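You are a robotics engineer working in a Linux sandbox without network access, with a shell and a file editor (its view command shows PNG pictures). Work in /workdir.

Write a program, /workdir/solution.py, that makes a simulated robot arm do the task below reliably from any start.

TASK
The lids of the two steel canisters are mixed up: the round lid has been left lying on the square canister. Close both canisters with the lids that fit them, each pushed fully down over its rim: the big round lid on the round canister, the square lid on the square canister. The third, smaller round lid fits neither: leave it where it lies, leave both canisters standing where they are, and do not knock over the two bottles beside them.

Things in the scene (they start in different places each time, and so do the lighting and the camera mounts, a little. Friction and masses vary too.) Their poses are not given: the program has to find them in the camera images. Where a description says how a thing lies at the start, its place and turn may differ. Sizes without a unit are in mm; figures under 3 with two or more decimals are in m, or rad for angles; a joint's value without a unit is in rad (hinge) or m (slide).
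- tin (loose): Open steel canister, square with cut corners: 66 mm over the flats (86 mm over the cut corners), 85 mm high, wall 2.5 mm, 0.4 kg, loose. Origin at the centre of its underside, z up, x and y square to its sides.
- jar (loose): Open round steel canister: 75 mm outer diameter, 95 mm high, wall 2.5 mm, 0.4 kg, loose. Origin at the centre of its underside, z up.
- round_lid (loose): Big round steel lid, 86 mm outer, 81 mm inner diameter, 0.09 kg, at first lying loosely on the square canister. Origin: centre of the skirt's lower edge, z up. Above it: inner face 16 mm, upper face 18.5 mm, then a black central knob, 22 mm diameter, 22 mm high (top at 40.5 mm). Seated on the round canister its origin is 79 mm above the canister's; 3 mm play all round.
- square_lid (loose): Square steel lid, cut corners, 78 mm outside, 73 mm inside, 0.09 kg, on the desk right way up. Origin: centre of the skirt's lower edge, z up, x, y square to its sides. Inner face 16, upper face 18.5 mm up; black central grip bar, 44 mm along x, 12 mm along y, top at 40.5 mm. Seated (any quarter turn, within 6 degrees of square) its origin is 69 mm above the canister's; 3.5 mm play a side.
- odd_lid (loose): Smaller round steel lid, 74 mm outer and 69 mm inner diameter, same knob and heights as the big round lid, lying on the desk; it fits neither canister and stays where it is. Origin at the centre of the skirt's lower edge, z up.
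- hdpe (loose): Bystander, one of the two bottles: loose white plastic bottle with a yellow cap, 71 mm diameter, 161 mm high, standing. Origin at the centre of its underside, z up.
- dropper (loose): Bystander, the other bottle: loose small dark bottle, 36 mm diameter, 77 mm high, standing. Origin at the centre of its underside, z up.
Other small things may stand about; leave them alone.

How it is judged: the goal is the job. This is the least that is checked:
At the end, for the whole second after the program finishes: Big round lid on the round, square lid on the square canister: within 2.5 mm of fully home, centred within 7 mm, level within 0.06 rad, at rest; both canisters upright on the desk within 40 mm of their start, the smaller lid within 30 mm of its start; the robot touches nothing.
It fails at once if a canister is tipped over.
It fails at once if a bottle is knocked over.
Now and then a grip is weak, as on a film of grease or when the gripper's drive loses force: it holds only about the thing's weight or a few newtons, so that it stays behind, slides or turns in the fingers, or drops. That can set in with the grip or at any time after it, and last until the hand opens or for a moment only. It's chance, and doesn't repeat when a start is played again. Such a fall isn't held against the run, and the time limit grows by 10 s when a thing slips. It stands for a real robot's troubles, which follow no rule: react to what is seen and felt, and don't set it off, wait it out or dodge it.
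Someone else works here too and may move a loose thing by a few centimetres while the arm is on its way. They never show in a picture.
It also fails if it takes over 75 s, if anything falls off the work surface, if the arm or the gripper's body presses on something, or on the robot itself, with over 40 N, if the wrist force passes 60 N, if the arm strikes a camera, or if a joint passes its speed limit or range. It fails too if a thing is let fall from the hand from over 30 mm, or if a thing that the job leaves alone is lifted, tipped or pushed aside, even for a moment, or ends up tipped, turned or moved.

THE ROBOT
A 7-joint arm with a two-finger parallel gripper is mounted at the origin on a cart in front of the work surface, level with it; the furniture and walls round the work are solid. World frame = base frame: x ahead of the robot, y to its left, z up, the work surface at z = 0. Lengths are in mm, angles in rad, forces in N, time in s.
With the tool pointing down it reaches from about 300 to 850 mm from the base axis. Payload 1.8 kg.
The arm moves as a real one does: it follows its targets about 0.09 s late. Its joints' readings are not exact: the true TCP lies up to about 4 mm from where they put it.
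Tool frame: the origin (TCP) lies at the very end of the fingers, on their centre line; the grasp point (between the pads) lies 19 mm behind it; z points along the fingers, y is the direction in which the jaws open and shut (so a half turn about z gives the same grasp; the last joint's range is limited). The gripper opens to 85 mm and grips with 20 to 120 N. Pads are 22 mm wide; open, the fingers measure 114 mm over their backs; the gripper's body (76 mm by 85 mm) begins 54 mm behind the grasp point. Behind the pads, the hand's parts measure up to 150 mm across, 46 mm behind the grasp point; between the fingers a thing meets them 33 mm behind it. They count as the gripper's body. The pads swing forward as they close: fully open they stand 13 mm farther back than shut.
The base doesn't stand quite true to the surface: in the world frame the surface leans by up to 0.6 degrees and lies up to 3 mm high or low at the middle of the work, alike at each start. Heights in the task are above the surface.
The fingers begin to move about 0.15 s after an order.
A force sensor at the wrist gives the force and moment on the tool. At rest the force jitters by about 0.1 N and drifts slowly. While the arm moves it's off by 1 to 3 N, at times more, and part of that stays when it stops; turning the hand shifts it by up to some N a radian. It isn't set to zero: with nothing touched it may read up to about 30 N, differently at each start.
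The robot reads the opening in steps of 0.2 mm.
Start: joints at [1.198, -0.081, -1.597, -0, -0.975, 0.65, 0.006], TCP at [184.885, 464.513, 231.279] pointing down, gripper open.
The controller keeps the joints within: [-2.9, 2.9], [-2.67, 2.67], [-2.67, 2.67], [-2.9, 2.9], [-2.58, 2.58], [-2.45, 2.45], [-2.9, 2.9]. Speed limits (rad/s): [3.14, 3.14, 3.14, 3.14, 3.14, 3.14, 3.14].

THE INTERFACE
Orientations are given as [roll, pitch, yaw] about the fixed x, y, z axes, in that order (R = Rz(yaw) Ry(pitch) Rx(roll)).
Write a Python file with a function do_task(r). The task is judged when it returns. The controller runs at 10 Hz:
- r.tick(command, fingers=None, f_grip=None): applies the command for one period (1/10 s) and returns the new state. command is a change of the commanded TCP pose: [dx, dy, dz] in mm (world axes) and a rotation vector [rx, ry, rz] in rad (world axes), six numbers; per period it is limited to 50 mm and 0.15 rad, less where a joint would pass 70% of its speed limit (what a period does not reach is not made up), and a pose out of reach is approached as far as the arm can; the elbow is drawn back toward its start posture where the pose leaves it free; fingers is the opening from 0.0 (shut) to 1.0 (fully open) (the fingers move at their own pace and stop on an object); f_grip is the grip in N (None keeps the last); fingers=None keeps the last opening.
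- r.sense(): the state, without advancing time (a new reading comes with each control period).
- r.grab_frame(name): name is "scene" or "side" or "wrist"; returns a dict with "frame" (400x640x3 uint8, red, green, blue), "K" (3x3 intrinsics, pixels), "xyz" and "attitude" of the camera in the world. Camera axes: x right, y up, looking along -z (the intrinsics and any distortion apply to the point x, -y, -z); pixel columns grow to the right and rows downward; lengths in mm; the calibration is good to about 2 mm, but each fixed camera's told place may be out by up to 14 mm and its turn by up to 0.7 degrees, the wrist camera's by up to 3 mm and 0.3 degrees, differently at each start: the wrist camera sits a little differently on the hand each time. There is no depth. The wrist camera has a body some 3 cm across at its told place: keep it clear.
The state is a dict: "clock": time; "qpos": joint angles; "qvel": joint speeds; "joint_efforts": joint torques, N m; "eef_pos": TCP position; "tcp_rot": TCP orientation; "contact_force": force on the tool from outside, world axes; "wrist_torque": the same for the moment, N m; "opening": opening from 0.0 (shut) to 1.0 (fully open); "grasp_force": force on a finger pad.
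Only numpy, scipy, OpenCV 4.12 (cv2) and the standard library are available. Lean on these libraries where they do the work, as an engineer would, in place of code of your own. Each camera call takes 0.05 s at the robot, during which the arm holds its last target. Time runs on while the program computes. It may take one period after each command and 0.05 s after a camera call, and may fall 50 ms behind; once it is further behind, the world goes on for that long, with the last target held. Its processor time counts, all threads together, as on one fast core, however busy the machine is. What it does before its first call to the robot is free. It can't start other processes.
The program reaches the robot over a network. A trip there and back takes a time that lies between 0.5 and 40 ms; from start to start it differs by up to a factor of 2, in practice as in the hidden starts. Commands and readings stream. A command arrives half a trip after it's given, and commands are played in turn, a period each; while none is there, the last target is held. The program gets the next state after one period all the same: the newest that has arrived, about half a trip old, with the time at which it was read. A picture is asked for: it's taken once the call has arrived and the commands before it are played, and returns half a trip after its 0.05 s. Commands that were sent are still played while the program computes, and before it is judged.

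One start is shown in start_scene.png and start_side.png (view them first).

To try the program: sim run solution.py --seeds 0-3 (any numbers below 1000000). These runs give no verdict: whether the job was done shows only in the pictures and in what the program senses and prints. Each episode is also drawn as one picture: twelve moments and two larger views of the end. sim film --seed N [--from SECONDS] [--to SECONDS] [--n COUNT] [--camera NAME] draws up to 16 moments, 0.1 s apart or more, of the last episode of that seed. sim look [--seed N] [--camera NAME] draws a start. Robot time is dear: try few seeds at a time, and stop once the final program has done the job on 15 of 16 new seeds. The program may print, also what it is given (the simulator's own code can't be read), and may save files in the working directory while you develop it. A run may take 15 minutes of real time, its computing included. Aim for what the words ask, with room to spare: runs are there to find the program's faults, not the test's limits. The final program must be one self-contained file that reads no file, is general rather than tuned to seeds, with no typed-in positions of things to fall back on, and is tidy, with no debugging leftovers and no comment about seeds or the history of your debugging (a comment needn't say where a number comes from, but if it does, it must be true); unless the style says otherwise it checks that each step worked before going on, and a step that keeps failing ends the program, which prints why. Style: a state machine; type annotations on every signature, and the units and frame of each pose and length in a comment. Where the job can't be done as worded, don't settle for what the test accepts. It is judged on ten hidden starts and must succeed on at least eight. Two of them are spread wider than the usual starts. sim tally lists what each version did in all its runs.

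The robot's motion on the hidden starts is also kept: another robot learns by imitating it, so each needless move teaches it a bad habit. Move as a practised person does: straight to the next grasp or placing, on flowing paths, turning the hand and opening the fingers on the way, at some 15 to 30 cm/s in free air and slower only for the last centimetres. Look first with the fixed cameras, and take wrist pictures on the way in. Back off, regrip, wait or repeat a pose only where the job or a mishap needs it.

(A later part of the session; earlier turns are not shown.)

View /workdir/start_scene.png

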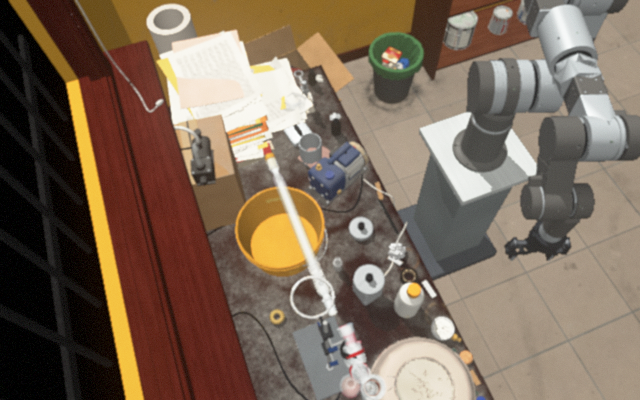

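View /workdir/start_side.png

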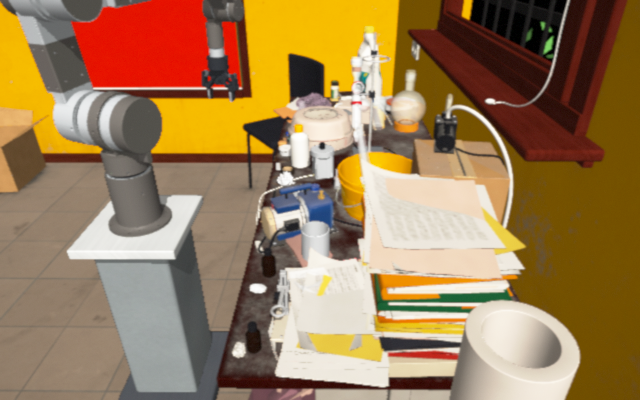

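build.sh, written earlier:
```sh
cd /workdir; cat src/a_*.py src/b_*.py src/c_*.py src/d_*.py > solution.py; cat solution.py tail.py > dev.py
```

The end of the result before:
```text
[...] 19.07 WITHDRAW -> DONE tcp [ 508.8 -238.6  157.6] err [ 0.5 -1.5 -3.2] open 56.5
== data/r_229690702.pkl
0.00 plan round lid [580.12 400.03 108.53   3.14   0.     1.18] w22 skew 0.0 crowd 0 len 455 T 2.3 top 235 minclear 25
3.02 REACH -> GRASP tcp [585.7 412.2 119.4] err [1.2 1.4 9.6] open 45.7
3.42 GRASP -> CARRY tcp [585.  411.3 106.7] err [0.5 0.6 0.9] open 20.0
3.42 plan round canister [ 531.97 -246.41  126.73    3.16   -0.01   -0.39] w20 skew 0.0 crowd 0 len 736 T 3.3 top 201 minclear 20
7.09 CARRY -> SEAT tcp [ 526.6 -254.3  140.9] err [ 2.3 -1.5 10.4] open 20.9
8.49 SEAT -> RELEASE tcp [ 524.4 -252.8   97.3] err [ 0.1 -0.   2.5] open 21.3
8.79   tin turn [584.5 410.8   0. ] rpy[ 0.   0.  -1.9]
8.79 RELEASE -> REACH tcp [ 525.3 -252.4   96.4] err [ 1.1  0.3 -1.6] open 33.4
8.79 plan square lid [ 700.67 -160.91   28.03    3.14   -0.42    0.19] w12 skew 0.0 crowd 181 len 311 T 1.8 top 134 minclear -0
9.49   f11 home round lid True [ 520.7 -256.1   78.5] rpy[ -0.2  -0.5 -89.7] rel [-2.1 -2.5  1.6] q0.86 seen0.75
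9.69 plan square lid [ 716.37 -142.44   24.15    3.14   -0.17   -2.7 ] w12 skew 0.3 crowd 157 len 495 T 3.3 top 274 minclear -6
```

```bash
cd /workdir && export OPENBLAS_NUM_THREADS=1; python3 show.py data/r_229690702.pkl t 9.6 12.3 | tail -26;  python3 show.py data/r_229690702.pkl 0 12 13 14| sed -n '/^8.79 plan/,$p'; sim film --seed 125 --from 10 --to 12.1 --n 8; ls -t pics | head -3
```

View /workdir/pics/s.png

```text
9.69   f12 track square lid True [ 717.4 -141.9   -1.2] rpy[-0.  -0.   8.3] q0.93 seen0.65 sd [0.5 0.3 1.3] tcp [ 542. -187.  126.]
9.69 plan square lid [ 716.37 -142.44   24.15    3.14   -0.17   -2.7 ] w12 skew 0.3 crowd 157 len 495 T 3.3 top 274 minclear -6
11.38   f13 track square lid True [ 717.5 -141.7   -0.8] rpy[-0.  -0.   8.3] q0.97 seen0.75 sd [0.4 0.3 2.3] tcp [ 681. -133.  270.]
9.69 [ 557.7 -170.6  114.7] v262 w0.10 [-21.9 -15.2  11.9] F [-11.4   4.2  -0.3] T [ 56.5 451.9  10.6] op 35.9 gf 0.0
9.88 [ 579.7 -160.   110.7] v248 w0.07 [-25.3 -11.6   4.1] F [-11.1   5.   -1.6] T [ 51.8 529.1  22.6] op 35.9 gf 0.0
9.98 [ 596.9 -153.1  115.2] v191 w0.02 [-21.4 -13.5   2. ] F [-5.   4.4  2.2] T [21.5 14.9 25.9] op 35.9 gf 0.0
10.08 [ 607.8 -148.7  127.4] v169 w0.07 [-20.5  -6.9 -15.6] F [-9.3  3.5 -2.5] T [ 20.1 450.9  24. ] op 35.9 gf 0.0
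10.18 [ 611.9 -147.1  141.9] v152 w0.10 [-10.3  -1.5 -21.1] F [-8.2  4.8  0. ] T [100.3 316.4  36.5] op 35.9 gf 0.0
10.28 [ 614.4 -146.1  155.9] v142 w0.11 [ -2.9  -1.2 -18.4] F [-9.   4.4  0.1] T [ 57.8 299.6  20.5] op 35.9 gf 0.0
10.38 [ 616.7 -145.3  170. ] v143 w0.11 [ -1.3  -0.6 -18.3] F [-8.5  4.3 -0.6] T [ 79.  300.7  24.8] op 35.9 gf 0.0
10.48 [ 619.4 -144.5  184.2] v144 w0.11 [ -2.4  -0.1 -18.1] F [-9.4  3.6  0.2] T [100.3 317.2  19.5] op 35.9 gf 0.0
10.58 [ 622.6 -143.6  198.2] v144 w0.11 [ -2.1  -0.2 -17. ] F [-8.   3.6  0. ] T [115.4 270.9  20.7] op 35.9 gf 0.0
10.68 [ 626.4 -142.6  212.2] v145 w0.11 [ -3.2  -0.1 -17.3] F [-7.9  4.3 -0.2] T [136.9 273.2  15.5] op 35.9 gf 0.0
10.78 [ 631.1 -141.5  225.8] v145 w0.11 [ -4.2  -0.1 -17.2] F [-8.4  3.9  0.5] T [141.  247.4  19.1] op 35.9 gf 0.0
10.88 [ 637.  -140.4  239.1] v145 w0.11 [ -5.5  -0.2 -16.8] F [-8.3  3.6  0.3] T [169.2 235.8  17.8] op 35.9 gf 0.0
10.98 [ 644.4 -139.   251.4] v145 w0.11 [ -7.3  -0.4 -16. ] F [-8.7  4.3  0. ] T [168.6 216.7  14. ] op 35.9 gf 0.0
11.08 [ 653.9 -137.5  262.1] v143 w0.11 [ -9.5  -0.6 -14.2] F [-8.7  3.4  0.6] T [172.3 202.7   9.6] op 35.9 gf 0.0
11.18 [ 665.6 -135.9  269.5] v139 w0.11 [-12.7  -0.8 -10.6] F [-9.3  4.7 -0.2] T [176.7 171.4  17.4] op 35.9 gf 0.0
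11.28 [ 678.9 -134.2  271.6] v136 w0.11 [-16.7  -0.8  -5.1] F [-10.5   4.6   0.2] T [195.6 204.6  -2.8] op 35.9 gf 0.0
11.38 [ 692.2 -132.8  268.1] v139 w0.12 [-16.5  -0.6   1.8] F [-9.1  3.9  0.7] T [180.4 145.2   3.7] op 35.9 gf 0.0
11.57 [ 704.3 -131.6  260.2] v145 w0.12 [-13.1  -0.1  -0.9] F [-10.1   4.3  -3.5] T [236.7 137.3   5. ] op 35.9 gf 0.0
11.68 [ 714.7 -130.7  249.6] v149 w0.12 [-13.8  -1.3  14. ] F [-9.9  4.   2.8] T [155.9  86.6  10.3] op 35.9 gf 0.0
11.78 [ 722.8 -130.2  237. ] v150 w0.12 [-10.   -1.2  15.1] F [-10.2   3.5   0.5] T [145.2  79.4   0.5] op 35.9 gf 0.0
11.88 [ 728.3 -130.2  222.8] v152 w0.12 [-8.   2.6 12.7] F [-9.9  4.7  0.4] T [215.2  72.8   0. ] op 35.9 gf 0.0
11.97 [ 731.2 -130.6  207.4] v156 w0.12 [-4.3  3.5 14.3] F [-8.9  3.9  0.9] T [157.3  53.1  -8.4] op 35.9 gf 0.0
12.07 [ 732.5 -131.2  191.7] v158 w0.12 [-7.3  4.7 16.7] F [-26.8  14.9  29.7] T [-21.9 353.6 -15.8] op 35.9 gf 0.0
8.79 plan square lid [ 700.67 -160.91   28.03    3.14   -0.42    0.19] w12 skew 0.0 crowd 181 len 311 T 1.8 top 134 minclear -0
9.49   f11 home round lid True [ 520.7 -256.1   78.5] rpy[ -0.2  -0.5 -89.7] rel [-2.1 -2.5  1.6] q0.86 seen0.75
9.69   f12 track square lid True [ 717.4 -141.9   -1.2] rpy[-0.  -0.   8.3] q0.93 seen0.65 sd [0.5 0.3 1.3] tcp [ 542. -187.  126.]
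9.69 plan square lid [ 716.37 -142.44   24.15    3.14   -0.17   -2.7 ] w12 skew 0.3 crowd 157 len 495 T 3.3 top 274 minclear -6
11.38   f13 track square lid True [ 717.5 -141.7   -0.8] rpy[-0.  -0.   8.3] q0.97 seen0.75 sd [0.4 0.3 2.3] tcp [ 681. -133.  270.]
picture: /workdir/pics/part_4_125.png
part_4_125.png
s.png
film_83_125.png
```

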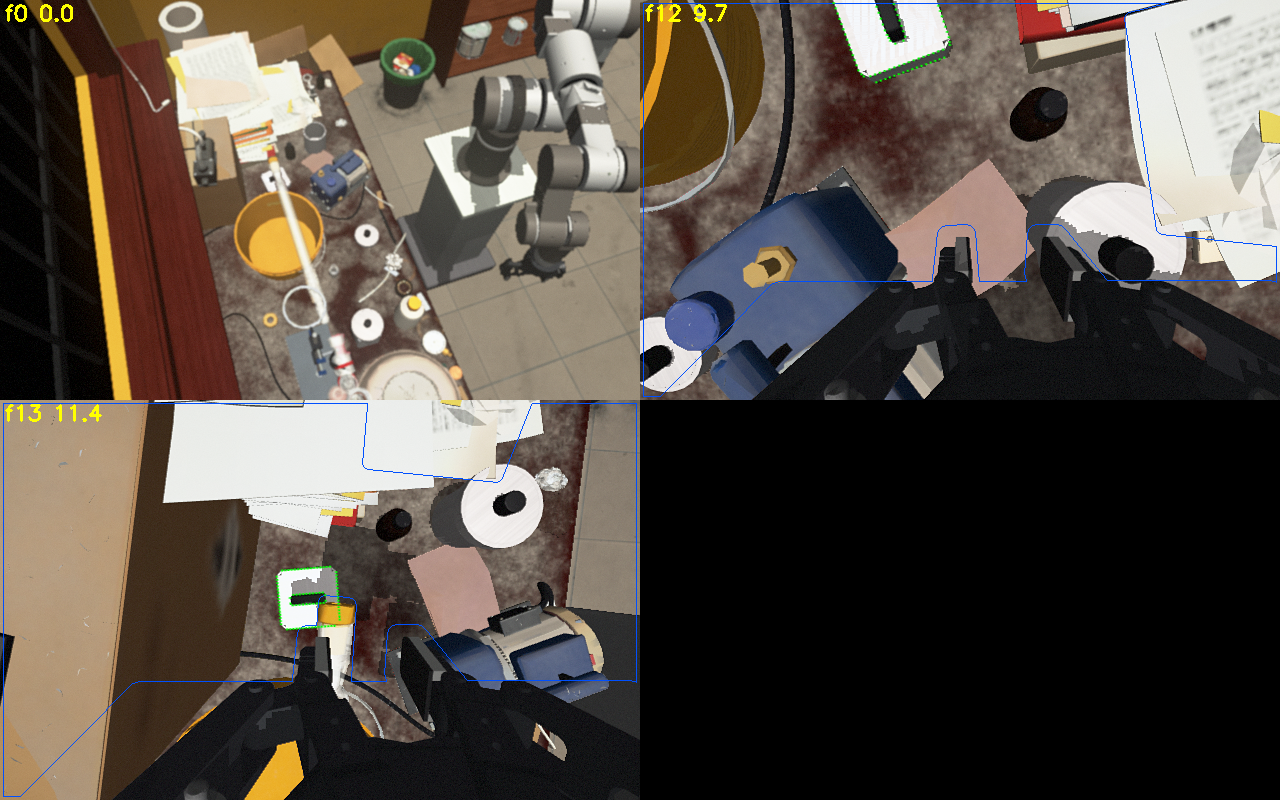

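```bash
cd /workdir && export OPENBLAS_NUM_THREADS=1; cat > t16.py <<'E'
import pickle,glob,sys
from solution import *
np.set_printoptions(precision=1,suppress=True)
L=pickle.load(open('data/r_229690702.pkl','rb')); F=L['frames']
v=View(F[13]); print(v.camera[:3,3])
def ray(v,p):
    d=v.camera[:3,:3]@np.r_[(np.array(p)-v.centre)/v.focal,1]; return v.camera[:3,3],d/np.linalg.norm(d)
B=[]
for p in ((261,125),(240,262)):
    o,d=ray(v,p); B.append(o+d*(0-o[2])/d[2]); print('bottom',B[-1])
n=np.cross(B[1]-B[0],[0,0,1])
for p in ((147,2),(120,170),(100,300)):
    o,d=ray(v,p); print('top',o+d*((B[0]-o)@n)/(d@n))
print(L['ticks'][-1][2]['eef_pos'],np.array(L['ticks'][-1][2]['tcp_rot'])*57.3)
def draw(fr,s=1):
    v=View(fr); im=cv2.resize(fr['frame'][...,::-1],None,fx=s,fy=s)
    for cx,cy,lo,hi,r,hx,hy,yaw,coat in FIXTURES:
        a=np.linspace(0,2*np.pi,80); R=np.array([[np.cos(yaw),-np.sin(yaw)],[np.sin(yaw),np.cos(yaw)]])
        xy=(np.c_[np.sign(np.cos(a))*hx+(r+coat)*np.cos(a),np.sign(np.sin(a))*hy+(r+coat)*np.sin(a)])@R.T+[cx,cy]
        xy=np.vstack([np.linspace(p,q,30) for p,q in zip(xy,np.roll(xy,-1,0))])
        for z,c in ((lo,(255,0,0)),(hi+coat*(lo==0),(0,255,0))):
            P=np.c_[xy,np.full(len(xy),z)]; P=P[transform(v.to_camera,P)[:,2]>20]
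            for u in v.project(P)*s:
                if 0<=u[0]<640*s and 0<=u[1]<400*s: im[int(u[1]),int(u[0])]=c
    return im
L2=pickle.load(open('data/r_228711109.pkl','rb'))['frames']
ims=[draw(f) for f in (F[0],F[1],F[13],L2[16],L2[17],L2[18])]
cv2.imwrite('pics/s.png',np.vstack([np.hstack(ims[i:i+2]) for i in (0,2,4)]))
E
python3 t16.py
```

View /workdir/pics/s.png

View /workdir/pics/part_4_125.png

```text
[ 705.1 -169.4  422.8]
bottom [ 787.8 -234.8    0. ]
bottom [806.9 -44.6   0. ]
top [ 787.1 -242.5  279.4]
top [ 794.7 -166.7  283.7]
top [ 800.6 -107.3  286.5]
[ 725.2 -126.5  208.4] [ 179.2  -11.3 -123.7]
```

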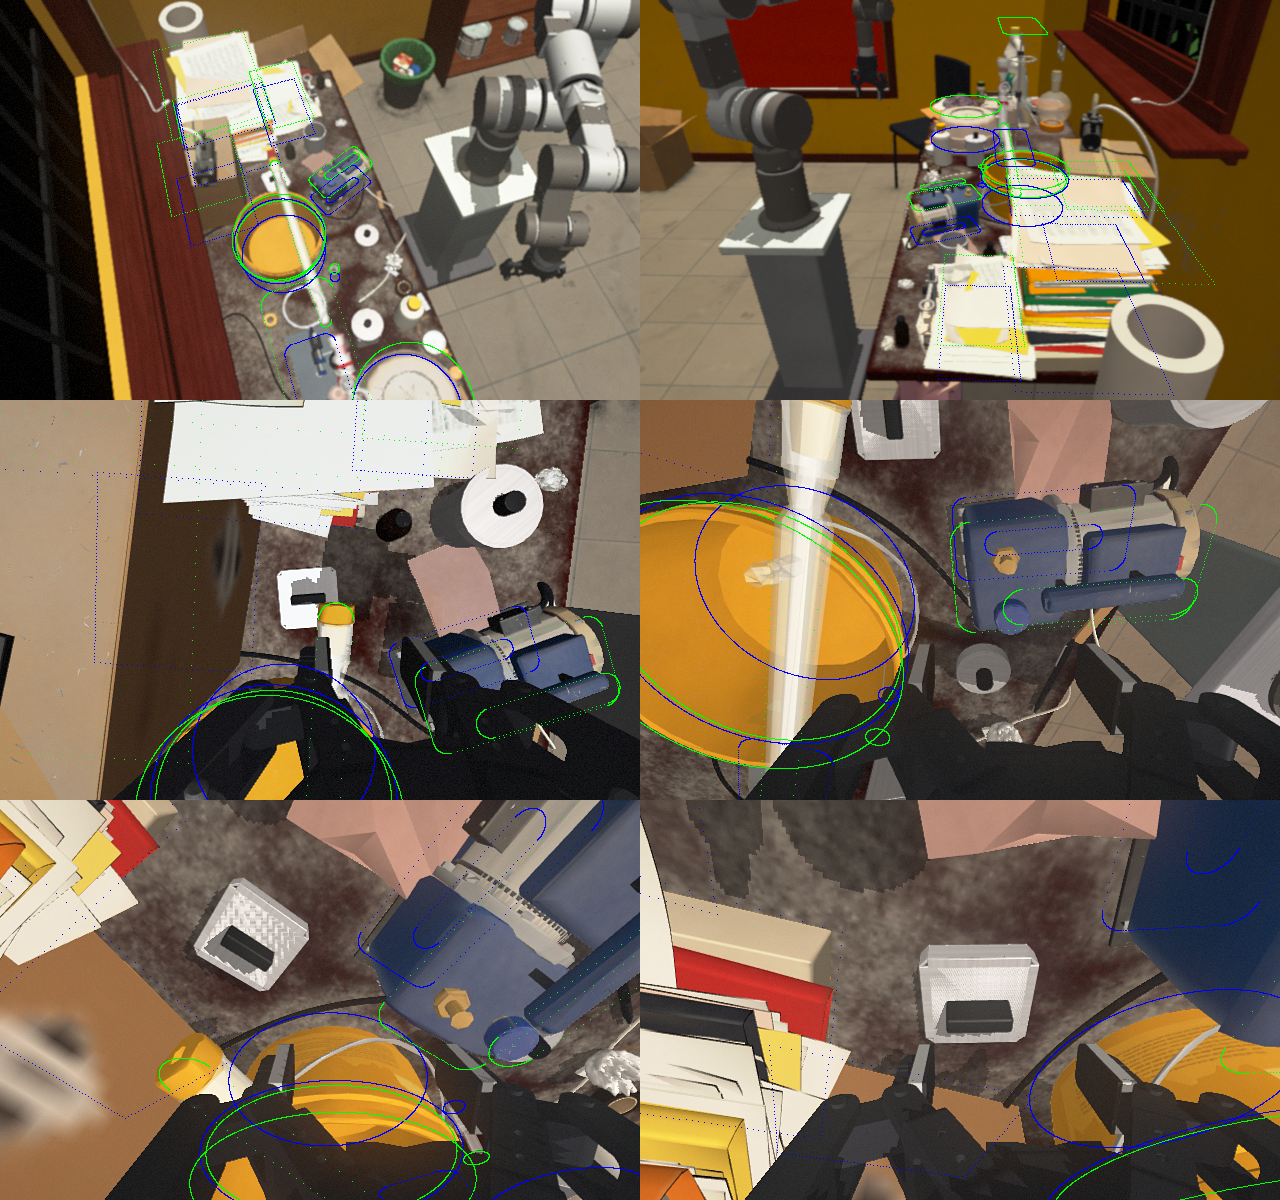

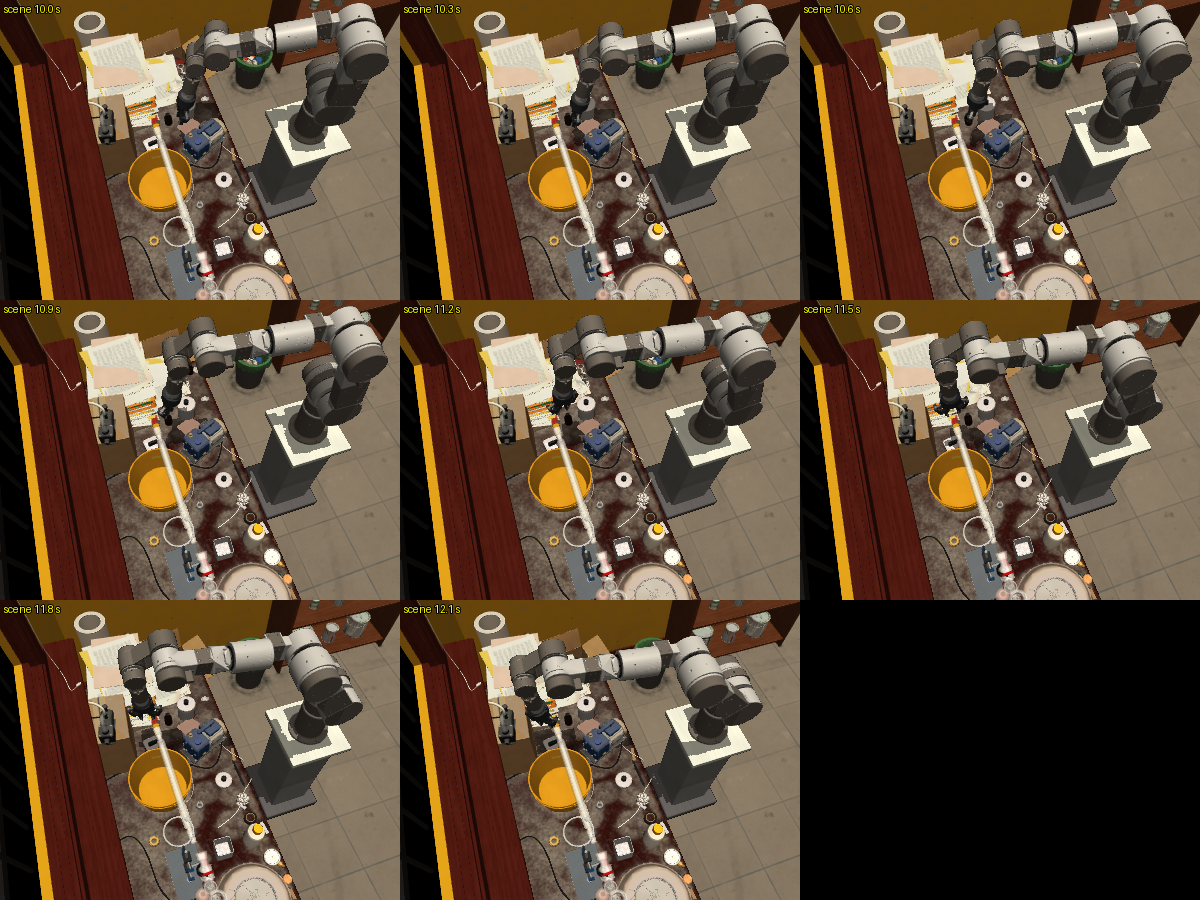

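```bash
cd /workdir && export OPENBLAS_NUM_THREADS=1; python3 - <<'E'
from ed import *
sub(A,[("block(900, -160, 0, 210, half_x=110, half_y=130),                       #","block(900, -180, 0, 290, half_x=110, half_y=160, yaw=-0.1),             #")])
E
sh build.sh; cat t5.py; cat > t17.py <<'E'
import pickle
from solution import *
np.set_printoptions(precision=0,suppress=True,linewidth=200)
L=pickle.load(open('data/r_229690702.pkl','rb')); st=L['ticks'][0][2]
cam=(np.linalg.inv(hand_pose(HOME))@View(L['frames'][2]).camera); print(cam[:3,3],cam[:3,2]*100)
def opts(leans,skews,rolls=(0,)):
    O=[]
    for turn in np.arange(4)*np.pi/2:
        w=12 if abs(np.sin(turn))<.5 else 44
        for lean,skew,roll in product(leans,skews if w<15 else (0,),rolls):
            h=LID_FACE+TIP_GAP+11*abs(np.sin(lean))+7*np.cos(lean)
            O.append((make_pose((0,0,h),(np.pi,lean,turn+skew))@make_pose((0,0,0),(roll,0,0))@make_pose((0,0,7)),w,lean))
    return O
def best(O,x,y,yaw):
    P=make_pose((x,y,0),(0,0,yaw)); H=hand_near(P@np.array([o[0] for o in O]),np.arctan2(y,x)); W=np.array([o[1] for o in O]); r=np.zeros(len(O))
    ways=-Rotation.from_euler('xyz',H[:,3:]).as_matrix()[:,:,2]
    A=H[:,None]+np.array([0,25,50,90])[:,None]*np.pad(ways,((0,0),(0,3)))[:,None]
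    for w in (12,44): r[W==w]=(clearance(A[W==w],hand_spheres(w+24,cam[:3,3]),FIXTURES)+[0,0,3,12]).min(1)
    r[np.abs(H[:,5]-bearing(H))>WRIST_RANGE]=-99
    return r.max()
sym=lambda *l:(0,)+l+tuple(-a for a in l)
for name,O in (('now',opts(sym(.17,.3,.42,.54),sym(.3))),('steep',opts(sym(.17,.3,.42,.54,.66,.78),sym(.3))),('steeper',opts(sym(.17,.3,.42,.54,.66,.78,.9),sym(.3,.5))),('roll',opts(sym(.17,.3,.42,.54,.66),sym(.3),sym(.15)))):
    print(name,'rows x 660..730, cols y -200..-100; min over yaw | median')
    R=np.array([[[best(O,x,y,a) for a in np.arange(12)*np.pi/12] for y in (-200,-175,-150,-125,-100)] for x in (660,680,700,715,730)])
    print(np.c_[R.min(2),np.full(5,999),np.median(R,2)])
E
python3 t17.py
```

```text
from common import *
import solution as m,sys,time,copy,os
np.set_printoptions(precision=1,suppress=True,linewidth=200)
D=load();rng=np.random.default_rng(0)
class R:
    def __init__(s,d): s.d=d
    def sense(s): return s.d['s']
    def grab_frame(s,n): return s.d[n]
ims=[];tot=[]
for i,d in enumerate(D):
    J=m.Job(R(d));B=J.bench;B.white_bottle_checked=True
    B.things[m.TIN].estimate.pose=m.make_pose(B.things[m.TIN].pose[:3,3],(0,0,rng.uniform(0,1.57)))
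    im=ortho(d['scene'],60,170,780,-450,520,2.5);sd=np.zeros((120,im.shape[1],3),np.uint8);line='%2d'%i;T=0;k=0
    for lid,can in m.PAIRS:
        for tg in (lid,can):
            t=time.process_time();r=J.plan(tg,J.exit);lk=J.look_times(tg,r);t=time.process_time()-t
            last=r.at(lk[-1]+.05-.2) if lk else None
            line+=' | y%4.1f l%4.1f w%2.0f%s r%3.0f c%3.0f T%.1f z%3.0f n%d d%3.0f'%(r.goal[5],r.goal[4],J.width,'s' if J.option.skew else ' ',J.crowding(tg,r.goal[None],J.width)[0],J.room(r.hands[8:-8]).min(),r.times[-1],r.hands[:,2].max(),len(lk),np.linalg.norm((last-r.goal)[:2]) if lk else 999);T+=r.times[-1]
            c=[(255,255,0),(255,0,0),(0,255,255),(0,255,0)][k];k+=1
            cv2.polylines(im,[np.c_[(520-r.hands[:,1])/2.5,(780-r.hands[:,0])/2.5].astype(np.int32)],0,c,1,cv2.LINE_AA)
            cv2.polylines(sd,[np.c_[(520-r.hands[:,1])/2.5,(310-r.hands[:,2])/2.5].astype(np.int32)],0,c,1,cv2.LINE_AA)
            g=r.goal.copy();cl=J.room(r.hands[8:-8])
            if cl.min()<5 or not lk or r.hands[:,2].max()>290:
                h=r.hands[8+cl.argmin()];S=m.hand_spheres(J.width+(0 if J.holding else 24),J.arm.mount[:3,3])
                if J.holding: S=np.vstack([S,m.lid_spheres(lid,J.in_hand)])
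                O=B.obstacles(lid);M=np.array([m.distance_to(b[None],m.transform(m.hand_pose(h),S[:,:3]))-S[:,3] for b in O]);a,b=np.unravel_index(M.argmin(),M.shape)
                print('   ',i,tg.name,'c%.0f'%cl.min(),len(lk),'top %.0f'%r.hands[:,2].max(),cl.argmin(),h,O[a][:5],S[b])
            if tg is lid:
                J.in_hand=np.linalg.inv(m.hand_pose(g))@m.level(B.things[lid].pose)@m.make_pose((0,0,0),(0,0,J.option.skew));J.exit=m.Straight(m.backward(g),22,60)
            else:
                g[2]-=23;B.things[lid].estimate.pose=m.hand_pose(g)@J.in_hand;J.in_hand=None;J.exit=m.Straight(m.backward(g),24,80);J.todo=[m.PAIRS[1]]
            J.arm.references.extend([g]*3)
    len(sys.argv)>1 and print(line,'%.1f'%T,'%.0fms'%(t*1000));tot.append(T);cv2.putText(sd,str(i),(5,110),0,.5,(255,255,255),1);ims.append(np.vstack([im[20:190],sd]))
print(np.mean(tot))
save('pics/s.png',np.vstack([np.hstack(ims[i:i+4]) for i in range(0,24,4)]))
[  65.  -22. -131.] [-29.  -0.  96.]
now rows x 660..730, cols y -200..-100; min over yaw | median
[[ -2.  -4.  -3.  -2. -12. 999.   8.   2.   9.   7.  -3.]
 [-11. -11. -16. -16. -16. 999.  -5.  -7.   1.   8.   0.]
 [-14. -15. -20. -22. -23. 999.  -7. -11.  -7.  -4. -17.]
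 [-16.  -9. -16. -17. -24. 999.  -7.  -8.  -9. -12. -19.]
 [-17. -15. -13. -16. -21. 999.  -9.  -7.  -9. -10. -16.]]
steep rows x 660..730, cols y -200..-100; min over yaw | median
[[ -2.   3.   1.  -2. -10. 999.   9.  13.   9.   7.   0.]
 [-11. -11.  -4.  -3. -12. 999.  -1.   1.   5.   9.   4.]
 [-13. -15. -15. -13. -10. 999.  -5. -11.  -4.   5.   4.]
 [-15.  -9. -16. -16. -20. 999.  -6.  -8.  -9.   4.   1.]
 [-17. -15. -13. -16. -21. 999.  -9.  -7.  -6.  -3.  -8.]]
steeper rows x 660..730, cols y -200..-100; min over yaw | median
[[  0.   4.   1.   1.  -9. 999.  10.  15.  12.  10.   7.]
 [ -8.  -7.   1.  -3.  -6. 999.   3.   6.   8.   9.   5.]
 [ -8. -12.  -4.  -7.  -9. 999.  -3.   0.   5.   9.   8.]
 [ -7.  -9. -13.  -7. -17. 999.  -5.  -5.  -1.   9.   6.]
 [-10. -12. -13. -16. -20. 999.  -9.  -7.  -4.   4.   5.]]
roll rows x 660..730, cols y -200..-100; min over yaw | median
[[  7.   9.   8.   6.  -1. 999.  13.  19.  15.  14.   7.]
 [ -5.  -2.   2.   2.  -2. 999.   3.   6.  10.  11.   6.]
 [ -7.  -8. -13. -16. -16. 999.  -1.  -1.   5.   9.   2.]
 [-11.  -7. -16. -16. -19. 999.  -5.  -5.   2.   1.  -8.]
 [-12.  -8. -12. -16. -19. 999.  -4.  -5.  -3.  -8. -13.]]
```

```bash
cd /workdir && export OPENBLAS_NUM_THREADS=1; cat > t18.py <<'E'
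import pickle,glob
from solution import *
np.set_printoptions(precision=0,suppress=True,linewidth=200)
print('tube bucket rim pump handle tall sheets low box cooker stand vial')
for f in sorted(glob.glob('data/r_*.pkl')):
    L=pickle.load(open(f,'rb')); cam=(np.linalg.inv(hand_pose(HOME))@View(L['frames'][2]).camera)[:3,3]
    P=np.array([transform(make_pose(s['eef_pos'],s['tcp_rot']),hand_spheres(s['opening']*85,cam)[:,:3]) for _,_,s in L['ticks']]); r=hand_spheres(0,cam)[:,3]
    D=[distance_to(b[None],P)-r for b in FIXTURES]
    m=np.array([d.min() for d in D])
    if m.min()<8: print(f[5:],m,[(j,int(np.unravel_index(D[j].argmin(),D[j].shape)[1])) for j in np.flatnonzero(m<5)])
E
python3 t18.py | sed 's/np.int64//g'; cat >> t17.py <<'E'
print('limiting'); ALL=FIXTURES.copy(); O=opts(sym(.17,.3,.42,.54,.66,.78),sym(.3))
for name,drop in (('no sheets',[6]),('no tube',[0]),('neither',[0,6])):
    FIXTURES=np.delete(ALL,drop,0); print(name)
    R=np.array([[[best(O,x,y,a) for a in np.arange(12)*np.pi/12] for y in (-200,-175,-150,-125,-100)] for x in (660,680,700,715,730)])
    print(np.c_[R.min(2),np.full(5,999),np.median(R,2)])
E
python3 t17.py | sed -n '/limiting/,$p'
```

```text
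tube bucket rim pump handle tall sheets low box cooker stand vial
r_226657179.pkl [25. 25.  8. 17. 25. 25. 25. 25. 25. 25. 25. 25.] []
r_226957924.pkl [25. 16.  9. 25. 25. 25. 25.  6. 25. 25. 25. 25.] []
r_226957969.pkl [-12.  25.  25.  22.  25.  25.  21.  25.  25.  25.  19.  25.] [((0), 12)]
r_226958422.pkl [ 5. 25. 25. 25. 25.  0. 25. 25. 25. 25. 25. 25.] [((0), 7), ((5), 15)]
r_227614689.pkl [ 5. 25. 25. 25. 25.  1. 25. 25. 25. 25. 25. 25.] [((0), 7), ((5), 15)]
r_227615179.pkl [ 6. 25. 25. 25. 25. 25. 25. 25. 25. 25. 15. 25.] []
r_227699197.pkl [ 5. 25. 25. 25. 25.  5.  5. 18. 25. 25. 25. 25.] [((0), 0), ((5), 12)]
r_227875534.pkl [-5. 25. 25. 14. 18.  4.  5. 16. 25. 25. 25. 25.] [((0), 7), ((5), 16), ((6), 3)]
r_227941680.pkl [-0. 25. 25. 22. 25. 18. 25. 25. 25. 25. 13. 25.] [((0), 7)]
r_228103480.pkl [-2. 25. 25. 20. 25. 25. 25. 25. 25. 25. 25. 25.] [((0), 7)]
r_228204086.pkl [ 4. 25. 25. 25. 25.  5.  5. 18. 25. 25. 25. 25.] [((0), 0)]
r_228711109.pkl [ 4. 25. 25. 16. 25. 14. 16. 25. 25. 25. 17. 25.] [((0), 0)]
r_228979243.pkl [ 4. 25. 25. 10. 25. 14. 25. 25. 25. 25. 17. 25.] [((0), 7)]
r_229348175.pkl [25. 25. 25. 25. 21.  6. 20. -1. 25. 25. 25. 25.] [((7), 13)]
r_229348378.pkl [-9. 25. 25. 15. 25. 11.  2. 25. 25. 25. 22. 25.] [((0), 7), ((6), 1)]
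r_229348542.pkl [ 0. 25. 25. 25. 25. 25. 25.  9. 25. 25. 25. 25.] [((0), 12)]
r_229689875.pkl [-3. 25. 25. 22. 25. 25. 25.  9. 25. 25. 25. 25.] [((0), 7)]
r_229690702.pkl [25. 25. 25. 25. 25. 25. 25. 25. -2. 25. 19. 25.] [((8), 12)]
limiting
no sheets
[[ -2.   3.   2.  -2. -10. 999.   9.  13.  10.   7.   0.]
 [ -4.  -8.  -2.  -3. -12. 999.  -1.   1.   5.   9.   4.]
 [ -9. -12. -13. -13. -10. 999.  -5.  -4.  -2.   5.   4.]
 [-15.  -9. -16. -16. -20. 999.  -5.  -4.  -9.   4.   1.]
 [-17. -12. -11. -16. -21. 999.  -8.  -7.  -6.  -3.  -8.]]
no tube
[[ 19.  25.  25.  19.   9. 999.  25.  25.  25.  25.  18.]
 [ 14.  25.  25.  21.  14. 999.  24.  25.  25.  25.  21.]
 [ 11.  20.  23.  20.  15. 999.  19.  25.  25.  25.  24.]
 [  2.  12.  21.  15.  12. 999.  13.  25.  25.  24.  17.]
 [-10.   4.  13.   7.  -1. 999.   9.  23.  22.  20.  15.]]
neither
[[ 19.  25.  25.  25.   9. 999.  25.  25.  25.  25.  24.]
 [ 14.  25.  25.  25.  14. 999.  24.  25.  25.  25.  25.]
 [ 11.  21.  23.  25.  23. 999.  19.  25.  25.  25.  25.]
 [  2.  12.  21.  15.  14. 999.  13.  25.  25.  25.  23.]
 [-10.   4.  15.  12.  -1. 999.   9.  23.  22.  24.  15.]]
```

```bash
cd /workdir && export OPENBLAS_NUM_THREADS=1; cat > e.py <<'E'
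from ed import *
sub(A,[("block(900, -180, 0, 290, half_x=110, half_y=160, yaw=-0.1),             #","block(900, -180, 0, 290, half_x=110, half_y=160, yaw=-0.1, coat=8),     #"),
("block(738, 84, 100, 130, radius=136),                                   #","block(738, 84, 100, 130, radius=136, coat=3),                           #")])
rep(C,"    def schedule(","    def at(",'''    def schedule(self, first_speed: float, last_speed: float) -> None:
        """Time the Hands, from the speeds (mm/s) at both ends."""
        steps = np.diff(self.hands, axis=0)
        lengths, turns = np.linalg.norm(steps[:, :3], axis=1), np.linalg.norm(steps[:, 3:], axis=1)
        run = np.r_[0.0, np.cumsum(lengths)]
        self.left = run[-1] - run       # path length to go (mm)
        speed = np.minimum(np.sqrt(first_speed ** 2 + 1200 * run),
                           np.sqrt(last_speed ** 2 + 250 * self.left + 2.5 * self.left ** 2))
        speed = np.minimum((speed[1:] + speed[:-1]) / 2, CRUISE_SPEED)
        # Where room is short, no part of the hand goes so fast that a bump could not be stopped.
        careful = 45 + 18 * np.maximum(self.room(self.hands), 0)    # mm/s
        careful = np.sqrt((careful ** 2 + 1200 * np.abs(run[:, None] - run)).min(1))
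        # Roughly what the last joint turns: against the arm's swing, and to make up for a changing lean.
        axes = Rotation.from_euler("xyz", self.hands[:, 3:]).as_matrix()[:, :, 2]
        wrist = (np.abs(np.diff(self.hands[:, 5] - bearing(self.hands)))
                 + 2 * np.linalg.norm(np.diff(axes, axis=0), axis=1))
        durations = np.max([lengths / speed, turns / TURN_SPEED, wrist / WRIST_SPEED,
                            np.hypot(lengths, 70 * turns) / ((careful[1:] + careful[:-1]) / 2)], axis=0)
        self.times = np.r_[0.0, np.cumsum(durations + 1e-6)]

''')
sub(D,[("""    leans = (0.0, 0.17, -0.17, 0.3, -0.3, 0.42, -0.42, 0.54, -0.54)[:9 if lid.period else 7]
""","""    sizes = (0.17, 0.3, 0.42, 0.54, 0.66, 0.78) if lid.period else (0.17, 0.3, 0.42)
    leans = [0.0] + [sign * size for size in sizes for sign in (1, -1)]
""")])
E
python3 e.py; sh build.sh; python3 t5.py 1 | cut -c1-230
cat > t19.py <<'E'
import pickle,sys
from solution import *
np.set_printoptions(precision=2,suppress=True,linewidth=200)
L=pickle.load(open('data/r_229690702.pkl','rb'))
class R:
    def sense(s): return L['ticks'][0][2]
    def grab_frame(s,n): return L['frames'][{'scene':0,'side':1,'wrist':2}[n]]
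J=Job(R()); J.todo=[PAIRS[1]]; B=J.bench
B.things[ROUND_LID].estimate.pose=make_pose((522,-254,79))
for x,y,a in ((717,-142,.145),(717,-142,.8),(717,-142,1.5),(700,-170,.1),(700,-170,.8),(700,-170,1.5),(700,-170,2.3),(700,-110,.8),(680,-190,.8),(680,-190,2.3)):
    J.in_hand=None;B.things[SQUARE_LID].estimate.pose=make_pose((x,y,0),(0,0,a))
    J.arm.references.extend([np.array([525,-252,96,np.pi,0,-1.5])]*3); r=J.plan(SQUARE_LID,Straight(UP,24,80))
    S=hand_spheres(J.width+24,J.arm.mount[:3,3]); f=lambda r,S:np.array([clearance(r.hands,S,b[None]).min() for b in FIXTURES[:9]]).round()
    print((x,y,a),r.goal[3:],J.width,'T%.1f z%.0f n%d'%(r.times[-1],r.hands[:,2].max(),len(J.look_times(SQUARE_LID,r))),f(r,S))
    J.in_hand=np.linalg.inv(hand_pose(r.goal))@B.things[SQUARE_LID].pose@make_pose((0,0,0),(0,0,J.option.skew)); J.arm.references.extend([r.goal]*3)
    r=J.plan(TIN,Straight(backward(r.goal),22,60)); S=np.vstack([hand_spheres(J.width,J.arm.mount[:3,3]),lid_spheres(SQUARE_LID,J.in_hand)])
    print('      carry',r.goal[3:],'T%.1f z%.0f n%d'%(r.times[-1],r.hands[:,2].max(),len(J.look_times(TIN,r))),f(r,S))
print('tube bucket rim pump handle tall sheets low box')
E
python3 t19.py
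```

```text
 0 | y 0.0 l 0.0 w21  r  0 c 25 T3.6 z235 n3 d 21 | y 0.0 l 0.0 w21  r  7 c 13 T3.0 z219 n3 d 41 | y 0.7 l-0.4 w44  r 11 c  9 T3.0 z226 n3 d 19 | y-0.6 l-0.4 w44  r  0 c 14 T2.4 z174 n1 d 69 11.9 84ms
 1 | y 0.0 l 0.0 w21  r  0 c 25 T2.3 z236 n3 d 13 | y-1.0 l 0.0 w21  r  0 c 25 T2.7 z205 n3 d 25 | y 0.4 l 0.0 w12  r  0 c 14 T2.7 z188 n3 d  5 | y 0.4 l 0.0 w12  r  0 c 20 T1.5 z159 n3 d 28 9.2 80ms
 2 | y-0.0 l 0.0 w21  r  5 c 25 T3.8 z236 n3 d 10 | y 0.8 l 0.0 w21  r  0 c 14 T3.0 z202 n3 d 35 | y-0.2 l 0.0 w12  r 10 c 12 T1.9 z152 n3 d  6 | y-1.5 l 0.0 w12  r 10 c 10 T3.0 z252 n3 d 28 11.6 82ms
    3 square canister c2 2 top 256 1 [ 582.4 -148.2  107.3    3.1    0.    -1.1] [496. -72.   0.  98.   0.] [-43.   -0.   14.5  10. ]
 3 | y 1.2 l 0.0 w22  r  8 c 25 T2.4 z231 n3 d 12 | y-0.4 l 0.0 w22  r  0 c 22 T3.2 z212 n3 d 54 | y-1.3 l 0.0 w44  r  0 c 18 T1.6 z151 n3 d 14 | y 1.6 l 0.0 w44  r 98 c  2 T4.2 z256 n2 d 31 11.3 84ms
 4 | y-0.0 l 0.0 w21  r  0 c 25 T3.7 z236 n3 d 18 | y 0.8 l 0.0 w21  r  0 c 20 T3.3 z207 n3 d 34 | y 0.5 l 0.0 w12  r  0 c 11 T2.0 z156 n2 d  7 | y-0.3 l 0.0 w12  r  0 c 16 T2.8 z207 n3 d 53 11.7 84ms
    5 square lid c5 3 top 154 56 [ 679.3 -158.7   54.1    3.1    0.4   -2.8] [ 806. -424.    0.  270.    0.] [  0.  -49.1 -82.   19. ]
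    5 square canister c5 1 top 242 4 [ 629.7 -165.5  170.5    3.1    0.4   -2.8] [688. 120. 162. 162.   0.] [-28.9  -0.   33.7  10. ]
 5 | y 0.0 l 0.0 w21  r  0 c 25 T2.2 z231 n3 d 15 | y-1.3 l 0.0 w21  r  0 c 22 T3.0 z199 n2 d 28 | y-2.8 l 0.4 w12s r 40 c  5 T2.9 z154 n3 d 42 | y-1.7 l 0.4 w12  r  0 c  5 T3.8 z242 n1 d  2 12.0 84ms
 6 | y 0.0 l 0.0 w21  r  0 c 25 T3.6 z235 n3 d 13 | y 0.8 l 0.0 w21  r  0 c 15 T3.7 z212 n2 d 34 | y 0.8 l 0.0 w12  r  0 c 12 T2.3 z190 n1 d  9 | y-0.6 l 0.0 w12  r  0 c 25 T2.8 z205 n3 d 41 12.4 83ms
    7 square canister c-0 2 top 299 4 [ 627.6 -159.3  179.7    3.1   -0.3    0.4] [688. 120. 162. 162.   0.] [33.9 -0.  29.1 10. ]
 7 | y 0.0 l 0.0 w21  r  3 c 16 T2.2 z231 n3 d 16 | y-0.8 l 0.0 w21  r  0 c 16 T3.1 z212 n3 d 36 | y 0.4 l-0.3 w44  r 38 c  9 T1.9 z151 n3 d 19 | y 1.1 l-0.3 w44  r  0 c -0 T4.3 z299 n2 d 80 11.6 85ms
    8 square canister c4 2 top 235 4 [ 628.  -139.1  127.     3.1   -0.5    0.6] [ 536.5 -170.5    0.    97.5   43. ] [-50.3  -0.   -6.7  10. ]
 8 | y 0.0 l 0.0 w21  r  0 c 25 T2.2 z231 n3 d 12 | y-0.8 l 0.0 w21  r  0 c 25 T2.7 z217 n3 d 28 | y 0.6 l-0.5 w12s r 43 c 12 T2.6 z149 n3 d 31 | y 0.9 l-0.5 w12  r  0 c  4 T3.3 z235 n2 d 70 10.8 84ms
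 9 | y-0.0 l 0.0 w21  r  0 c 25 T2.3 z236 n3 d 12 | y-1.1 l 0.0 w21  r  0 c 21 T3.2 z216 n3 d 37 | y-1.8 l 0.0 w12  r  7 c 12 T1.9 z154 n3 d 10 | y-0.1 l 0.0 w12  r  0 c 15 T3.1 z237 n2 d 55 10.5 84ms
10 | y 0.0 l 0.0 w21  r  0 c 25 T3.4 z235 n3 d 19 | y 0.8 l 0.0 w21  r  0 c 21 T2.9 z198 n3 d 34 | y 0.4 l-0.3 w44  r 13 c 15 T2.8 z175 n3 d 16 | y-1.9 l-0.3 w44  r  0 c 10 T3.3 z198 n2 d 69 12.5 83ms
11 | y-0.0 l 0.0 w21  r  0 c 25 T2.3 z231 n3 d 22 | y-0.8 l 0.0 w21  r  0 c 21 T2.7 z209 n3 d 31 | y-0.5 l 0.0 w44  r  0 c 21 T2.1 z188 n3 d  2 | y 0.0 l 0.0 w44  r  0 c 18 T1.7 z153 n2 d 44 8.7 80ms
12 | y 0.0 l 0.0 w21  r  0 c 25 T3.6 z236 n3 d 13 | y 0.8 l 0.0 w21  r  0 c 18 T2.9 z197 n3 d 37 | y-0.4 l 0.0 w12  r  0 c 12 T2.0 z157 n3 d 13 | y-0.2 l 0.0 w12  r  0 c 21 T2.5 z213 n3 d 46 11.1 82ms
13 | y 0.0 l 0.0 w21  r  0 c 25 T3.5 z235 n3 d 12 | y 0.8 l 0.0 w21  r  0 c 22 T2.9 z205 n3 d 27 | y 0.9 l 0.0 w12  r  0 c 12 T2.1 z166 n2 d  7 | y 0.1 l 0.0 w12  r  0 c 25 T2.5 z219 n2 d 60 10.9 82ms
14 | y-0.0 l 0.0 w21  r  0 c 25 T3.4 z235 n3 d 18 | y 0.0 l 0.0 w21  r  7 c  7 T2.9 z215 n3 d 30 | y 0.5 l 0.0 w12  r  0 c 11 T1.9 z157 n1 d 12 | y-0.4 l 0.0 w12  r  0 c 19 T2.4 z201 n3 d 40 10.7 80ms
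15 | y 0.0 l 0.0 w21  r  0 c 25 T2.3 z234 n3 d 16 | y-1.1 l 0.0 w21  r  0 c 25 T2.9 z210 n3 d 26 | y-0.3 l-0.5 w12s r 40 c 12 T2.4 z154 n3 d 31 | y 0.3 l-0.5 w12  r  0 c 14 T3.1 z211 n3 d 62 10.7 79ms
16 | y 0.0 l 0.0 w21  r  0 c 25 T2.2 z231 n3 d 11 | y-0.8 l 0.0 w21  r  0 c 25 T3.1 z211 n3 d 30 | y 0.0 l 0.0 w12  r  8 c 13 T2.8 z185 n3 d  6 | y 1.4 l 0.0 w12  r  0 c 18 T1.9 z154 n3 d 33 10.0 79ms
17 | y-0.0 l 0.0 w21  r  0 c 25 T3.5 z236 n3 d 15 | y 1.0 l 0.0 w21  r  0 c 17 T2.9 z208 n3 d 26 | y 1.5 l 0.0 w12  r  0 c 11 T1.7 z151 n2 d 12 | y-0.7 l 0.0 w12  r  0 c 16 T3.0 z210 n3 d 47 11.1 85ms
18 | y-0.0 l 0.0 w21  r  0 c 25 T3.5 z235 n3 d 12 | y 0.8 l 0.0 w21  r  0 c 21 T3.2 z215 n3 d 27 | y 0.9 l 0.0 w12  r  0 c 13 T3.4 z194 n2 d 10 | y 2.0 l 0.0 w12  r  0 c 20 T1.7 z158 n2 d 28 11.9 84ms
19 | y 0.4 l 0.0 w22  r  0 c 22 T3.8 z235 n3 d 21 | y 0.9 l 0.0 w22  r  6 c 16 T3.4 z210 n3 d 27 | y 0.3 l-0.4 w12  r 12 c 12 T3.1 z174 n3 d 25 | y-0.9 l-0.4 w12  r  0 c 16 T2.0 z151 n2 d 63 12.3 86ms
20 | y-0.0 l 0.0 w21  r  0 c 25 T3.6 z235 n3 d 20 | y 0.8 l 0.0 w21  r  0 c 23 T2.9 z203 n3 d 32 | y 0.2 l 0.0 w12  r  0 c 12 T2.0 z163 n3 d  7 | y-1.5 l 0.0 w12  r  0 c 18 T2.5 z217 n3 d 46 10.9 85ms
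21 | y-0.0 l 0.0 w21  r  0 c 25 T2.3 z236 n3 d 12 | y-0.8 l 0.0 w21  r  0 c 25 T2.8 z212 n3 d 41 | y 0.3 l 0.0 w12  r  6 c 12 T2.6 z198 n3 d  4 | y 0.2 l 0.0 w12  r  0 c 23 T1.6 z160 n3 d 30 9.3 80ms
22 | y-0.0 l 0.0 w21  r  0 c 25 T2.3 z231 n3 d 11 | y-1.0 l 0.0 w21  r  0 c 20 T2.8 z203 n3 d 38 | y-0.3 l 0.0 w12  r  0 c 11 T1.8 z156 n3 d 10 | y 1.1 l 0.0 w12  r  0 c 19 T2.9 z198 n3 d 34 9.7 85ms
23 | y-0.0 l 0.0 w21  r  0 c 25 T3.6 z236 n3 d 11 | y 0.8 l 0.0 w21  r  0 c 21 T3.3 z207 n2 d 32 | y-0.4 l 0.0 w12  r  0 c 14 T3.3 z190 n3 d 10 | y-2.1 l 0.0 w12  r  0 c 13 T2.2 z171 n3 d 42 12.3 85ms
24 | y-0.0 l 0.0 w21  r  0 c 24 T3.6 z236 n3 d 16 | y 0.8 l 0.0 w21  r  0 c 21 T3.3 z213 n3 d 38 | y 0.0 l 0.0 w12  r  0 c 13 T2.4 z175 n3 d 17 | y-0.6 l 0.0 w12  r  0 c 20 T2.5 z208 n3 d 45 11.8 81ms
25 | y 0.0 l 0.0 w21  r  0 c 25 T2.2 z231 n3 d 16 | y-1.0 l 0.0 w21  r  0 c 22 T3.1 z216 n3 d 33 | y-0.6 l 0.0 w12  r  0 c 12 T2.4 z177 n3 d 16 | y 0.6 l 0.0 w12  r  0 c 25 T2.0 z158 n3 d 38 9.7 81ms
26 | y 0.4 l 0.0 w22  r  1 c 18 T3.7 z237 n3 d 12 | y 1.2 l 0.0 w22  r  0 c 17 T3.4 z221 n2 d 29 | y 0.4 l-0.2 w12  r  7 c 13 T2.3 z185 n3 d 12 | y-0.0 l-0.2 w12  r  0 c  9 T2.8 z227 n3 d 64 12.3 83ms
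27 | y 0.0 l 0.0 w21  r  0 c 25 T2.3 z234 n3 d 16 | y-1.1 l 0.0 w21  r  0 c 20 T2.9 z211 n3 d 39 | y 0.6 l-0.7 w12  r  7 c 13 T3.0 z164 n3 d 35 | y 1.5 l-0.7 w12  r  0 c 16 T3.1 z210 n2 d102 11.4 83ms
28 | y 0.0 l 0.0 w21  r  0 c 25 T2.2 z231 n3 d 21 | y-0.8 l 0.0 w21  r  0 c 20 T2.8 z199 n3 d 41 | y 0.9 l 0.0 w12  r  3 c 13 T2.8 z191 n3 d 20 | y 1.1 l 0.0 w12  r  0 c 19 T1.6 z158 n3 d 33 9.4 79ms
29 | y 1.2 l 0.0 w22  r  0 c 25 T2.3 z231 n3 d 15 | y-0.4 l-0.0 w22  r  0 c 25 T3.4 z211 n3 d 47 | y 0.1 l 0.0 w44  r  0 c 22 T1.5 z152 n3 d  9 | y 1.0 l 0.0 w44  r  0 c 21 T3.2 z211 n2 d 42 10.4 85ms
30 | y-0.0 l 0.0 w21  r  0 c 25 T3.5 z235 n3 d 16 | y 0.8 l 0.0 w21  r  0 c 20 T2.6 z207 n3 d 28 | y-0.0 l-0.7 w12s r 10 c 14 T2.9 z197 n3 d 35 | y-2.1 l-0.7 w12  r  0 c 13 T3.5 z148 n3 d 59 12.5 86ms
31 | y 0.0 l 0.0 w21  r  0 c 25 T2.2 z231 n3 d 18 | y-0.8 l 0.0 w21  r  0 c 21 T2.6 z202 n3 d 36 | y 0.2 l 0.0 w12  r  3 c 13 T2.5 z180 n3 d 12 | y 0.6 l 0.0 w12  r  0 c 19 T1.5 z159 n3 d 28 8.9 81ms
32 | y 0.0 l 0.0 w21  r  0 c 25 T3.7 z236 n3 d 10 | y 0.8 l 0.0 w21  r  0 c 22 T3.3 z208 n3 d 34 | y 1.3 l 0.0 w12  r  0 c 12 T2.3 z167 n1 d  8 | y 0.2 l 0.0 w12  r  0 c 19 T2.5 z204 n2 d 84 11.8 83ms
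33 | y 0.0 l 0.0 w21  r  0 c 25 T3.5 z235 n3 d 20 | y 0.8 l 0.0 w21  r  0 c 22 T2.9 z200 n3 d 38 | y 0.6 l 0.0 w12  r  0 c 12 T1.9 z164 n2 d  9 | y-0.4 l 0.0 w12  r  0 c 23 T2.5 z213 n3 d 40 10.7 83ms
34 | y 0.0 l 0.0 w21  r  0 c 25 T3.6 z236 n3 d 14 | y 0.3 l 0.0 w21  r  0 c 17 T3.1 z207 n3 d 31 | y 1.0 l 0.0 w12  r  2 c 12 T2.2 z159 n1 d  8 | y-0.7 l 0.0 w12  r  0 c 19 T2.6 z199 n3 d 49 11.5 84ms
35 | y 0.0 l 0.0 w21  r  0 c 25 T2.1 z231 n3 d 22 | y-1.0 l 0.0 w21  r  0 c 25 T3.2 z211 n3 d 30 | y-0.6 l 0.0 w12  r  0 c 13 T2.7 z193 n3 d 13 | y 0.5 l 0.0 w12  r  0 c 24 T1.8 z155 n3 d 30 9.8 80ms
36 | y 1.2 l 0.0 w22  r  0 c 25 T2.2 z231 n3 d 18 | y-0.4 l 0.0 w22  r  0 c 19 T3.5 z224 n3 d 56 | y-0.0 l 0.0 w12  r  0 c 13 T2.7 z181 n3 d 16 | y 0.8 l 0.0 w12  r  0 c 17 T2.4 z228 n3 d 30 10.8 82ms
37 | y-0.0 l 0.0 w21  r  0 c 25 T3.7 z236 n3 d 13 | y 0.8 l 0.0 w21  r  0 c 21 T2.9 z199 n3 d 28 | y-0.2 l 0.0 w12  r  0 c 11 T2.0 z158 n2 d 11 | y-0.2 l 0.0 w12  r  0 c 18 T2.5 z208 n3 d 62 11.1 85ms
38 | y-0.0 l 0.0 w21  r  0 c 25 T2.1 z231 n3 d 16 | y-1.0 l 0.0 w21  r  0 c 19 T3.4 z202 n3 d 33 | y-0.5 l 0.0 w44  r  0 c 21 T2.6 z194 n3 d  7 | y-0.1 l 0.0 w44  r  0 c 25 T2.1 z161 n3 d 32 10.2 84ms
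39 | y 0.0 l 0.0 w21  r  0 c 25 T3.5 z235 n3 d 15 | y 1.1 l 0.0 w21  r  7 c 20 T3.2 z215 n2 d 36 | y-0.8 l-0.3 w12  r  2 c 14 T3.2 z181 n3 d 17 | y-1.0 l-0.3 w12  r  0 c 18 T1.6 z163 n1 d 82 11.5 52ms
10.975678535279716
(717, -142, 0.145) [ 3.14  0.66 -2.7 ] 12.000000000000005 T3.1 z137 n3 [ 5. 25. 25. 24. 25.  7. 25. 25. 25.]
      carry [ 3.14  0.66 -1.57] T4.3 z220 n2 [ 5. 25. 25. 25. 25. -1. 25. 25. 16.]
(717, -142, 0.8) [ 3.14  0.66 -2.64] 12.000000000000005 T3.1 z141 n3 [ 6. 25. 25. 25. 25.  5. 25. 25. 25.]
      carry [ 3.14  0.66 -1.57] T4.8 z249 n2 [ 6. 25. 25. 25. 25. -5. 25. 25. 16.]
(717, -142, 1.5) [ 3.14  0.17 -1.34] 12.000000000000005 T5.7 z149 n3 [-18.  25.  25.  25.  25. -13.  -5.  25.  -5.]
      carry [3.14 0.17 1.57] T7.4 z297 n3 [-15.  25.  25.  25.  25. -13. -28.  25.  -5.]
(700, -170, 0.1) [ 3.14 -0.66  0.1 ] 12.0 T3.3 z151 n3 [-3. 25. 25. 25. 25. -4. 25. 25. 25.]
      carry [ 3.14 -0.66  1.57] T4.2 z249 n1 [-3. 25. 25. 25. 25. -0. 25. 25. 25.]
(700, -170, 0.8) [ 3.14 -0.17  0.5 ] 12.0 T3.8 z142 n3 [-11.  25.  25.  25.  25.  -1. -10.  25.  25.]
      carry [ 3.14 -0.17  1.57] T5.9 z267 n2 [-11.  25.  -0.   6.   6.   2. -10.  25.  25.]
(700, -170, 1.5) [ 3.14 -0.78 -0.07] 44.0 T3.1 z166 n3 [ 2. 25. 25. 25. 25.  4. 25. 25. 25.]
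      carry [ 3.14 -0.78  1.57] T4.0 z250 n2 [ 2. 25. 25. 18. 18.  8. 25. 25. 25.]
(700, -170, 2.3) [ 3.14 -0.   -0.84] 12.000000000000005 T4.8 z218 n3 [-20.  25.  25.  25.  25.  10. -12.  25.  -5.]
      carry [3.14 0.   1.57] T7.2 z296 n2 [-20.  25.  25.  25.  25.  10.  -9.  25.  -5.]
(700, -110, 0.8) [ 3.14 -0.78  0.5 ] 12.0 T3.9 z166 n3 [ 6. 25. 25.  8. 25. 20. 25. 25. 25.]
      carry [ 3.14 -0.78  1.57] T3.5 z209 n2 [ 6. 15. 25. 12. 19. 25. 25. 25. 25.]
(680, -190, 0.8) [ 3.14 -0.66 -0.77] 44.0 T2.1 z141 n3 [-4. 25. 25. 21. 25. 13. 25. 25. 25.]
      carry [ 3.14 -0.66  1.57] T4.4 z222 n2 [-4. 25. 25. 14. 22. -4. 25. 25. 25.]
(680, -190, 2.3) [ 3.14 -0.54 -0.54] 12.000000000000005 T2.5 z143 n3 [ 3. 25. 25. 25. 25. 19. 22. 25. 25.]
      carry [ 3.14 -0.54  1.57] T4.7 z201 n3 [ 3. 25. 25. 22. 16. -3. 25. 25. 25.]
tube bucket rim pump handle tall sheets low box
```

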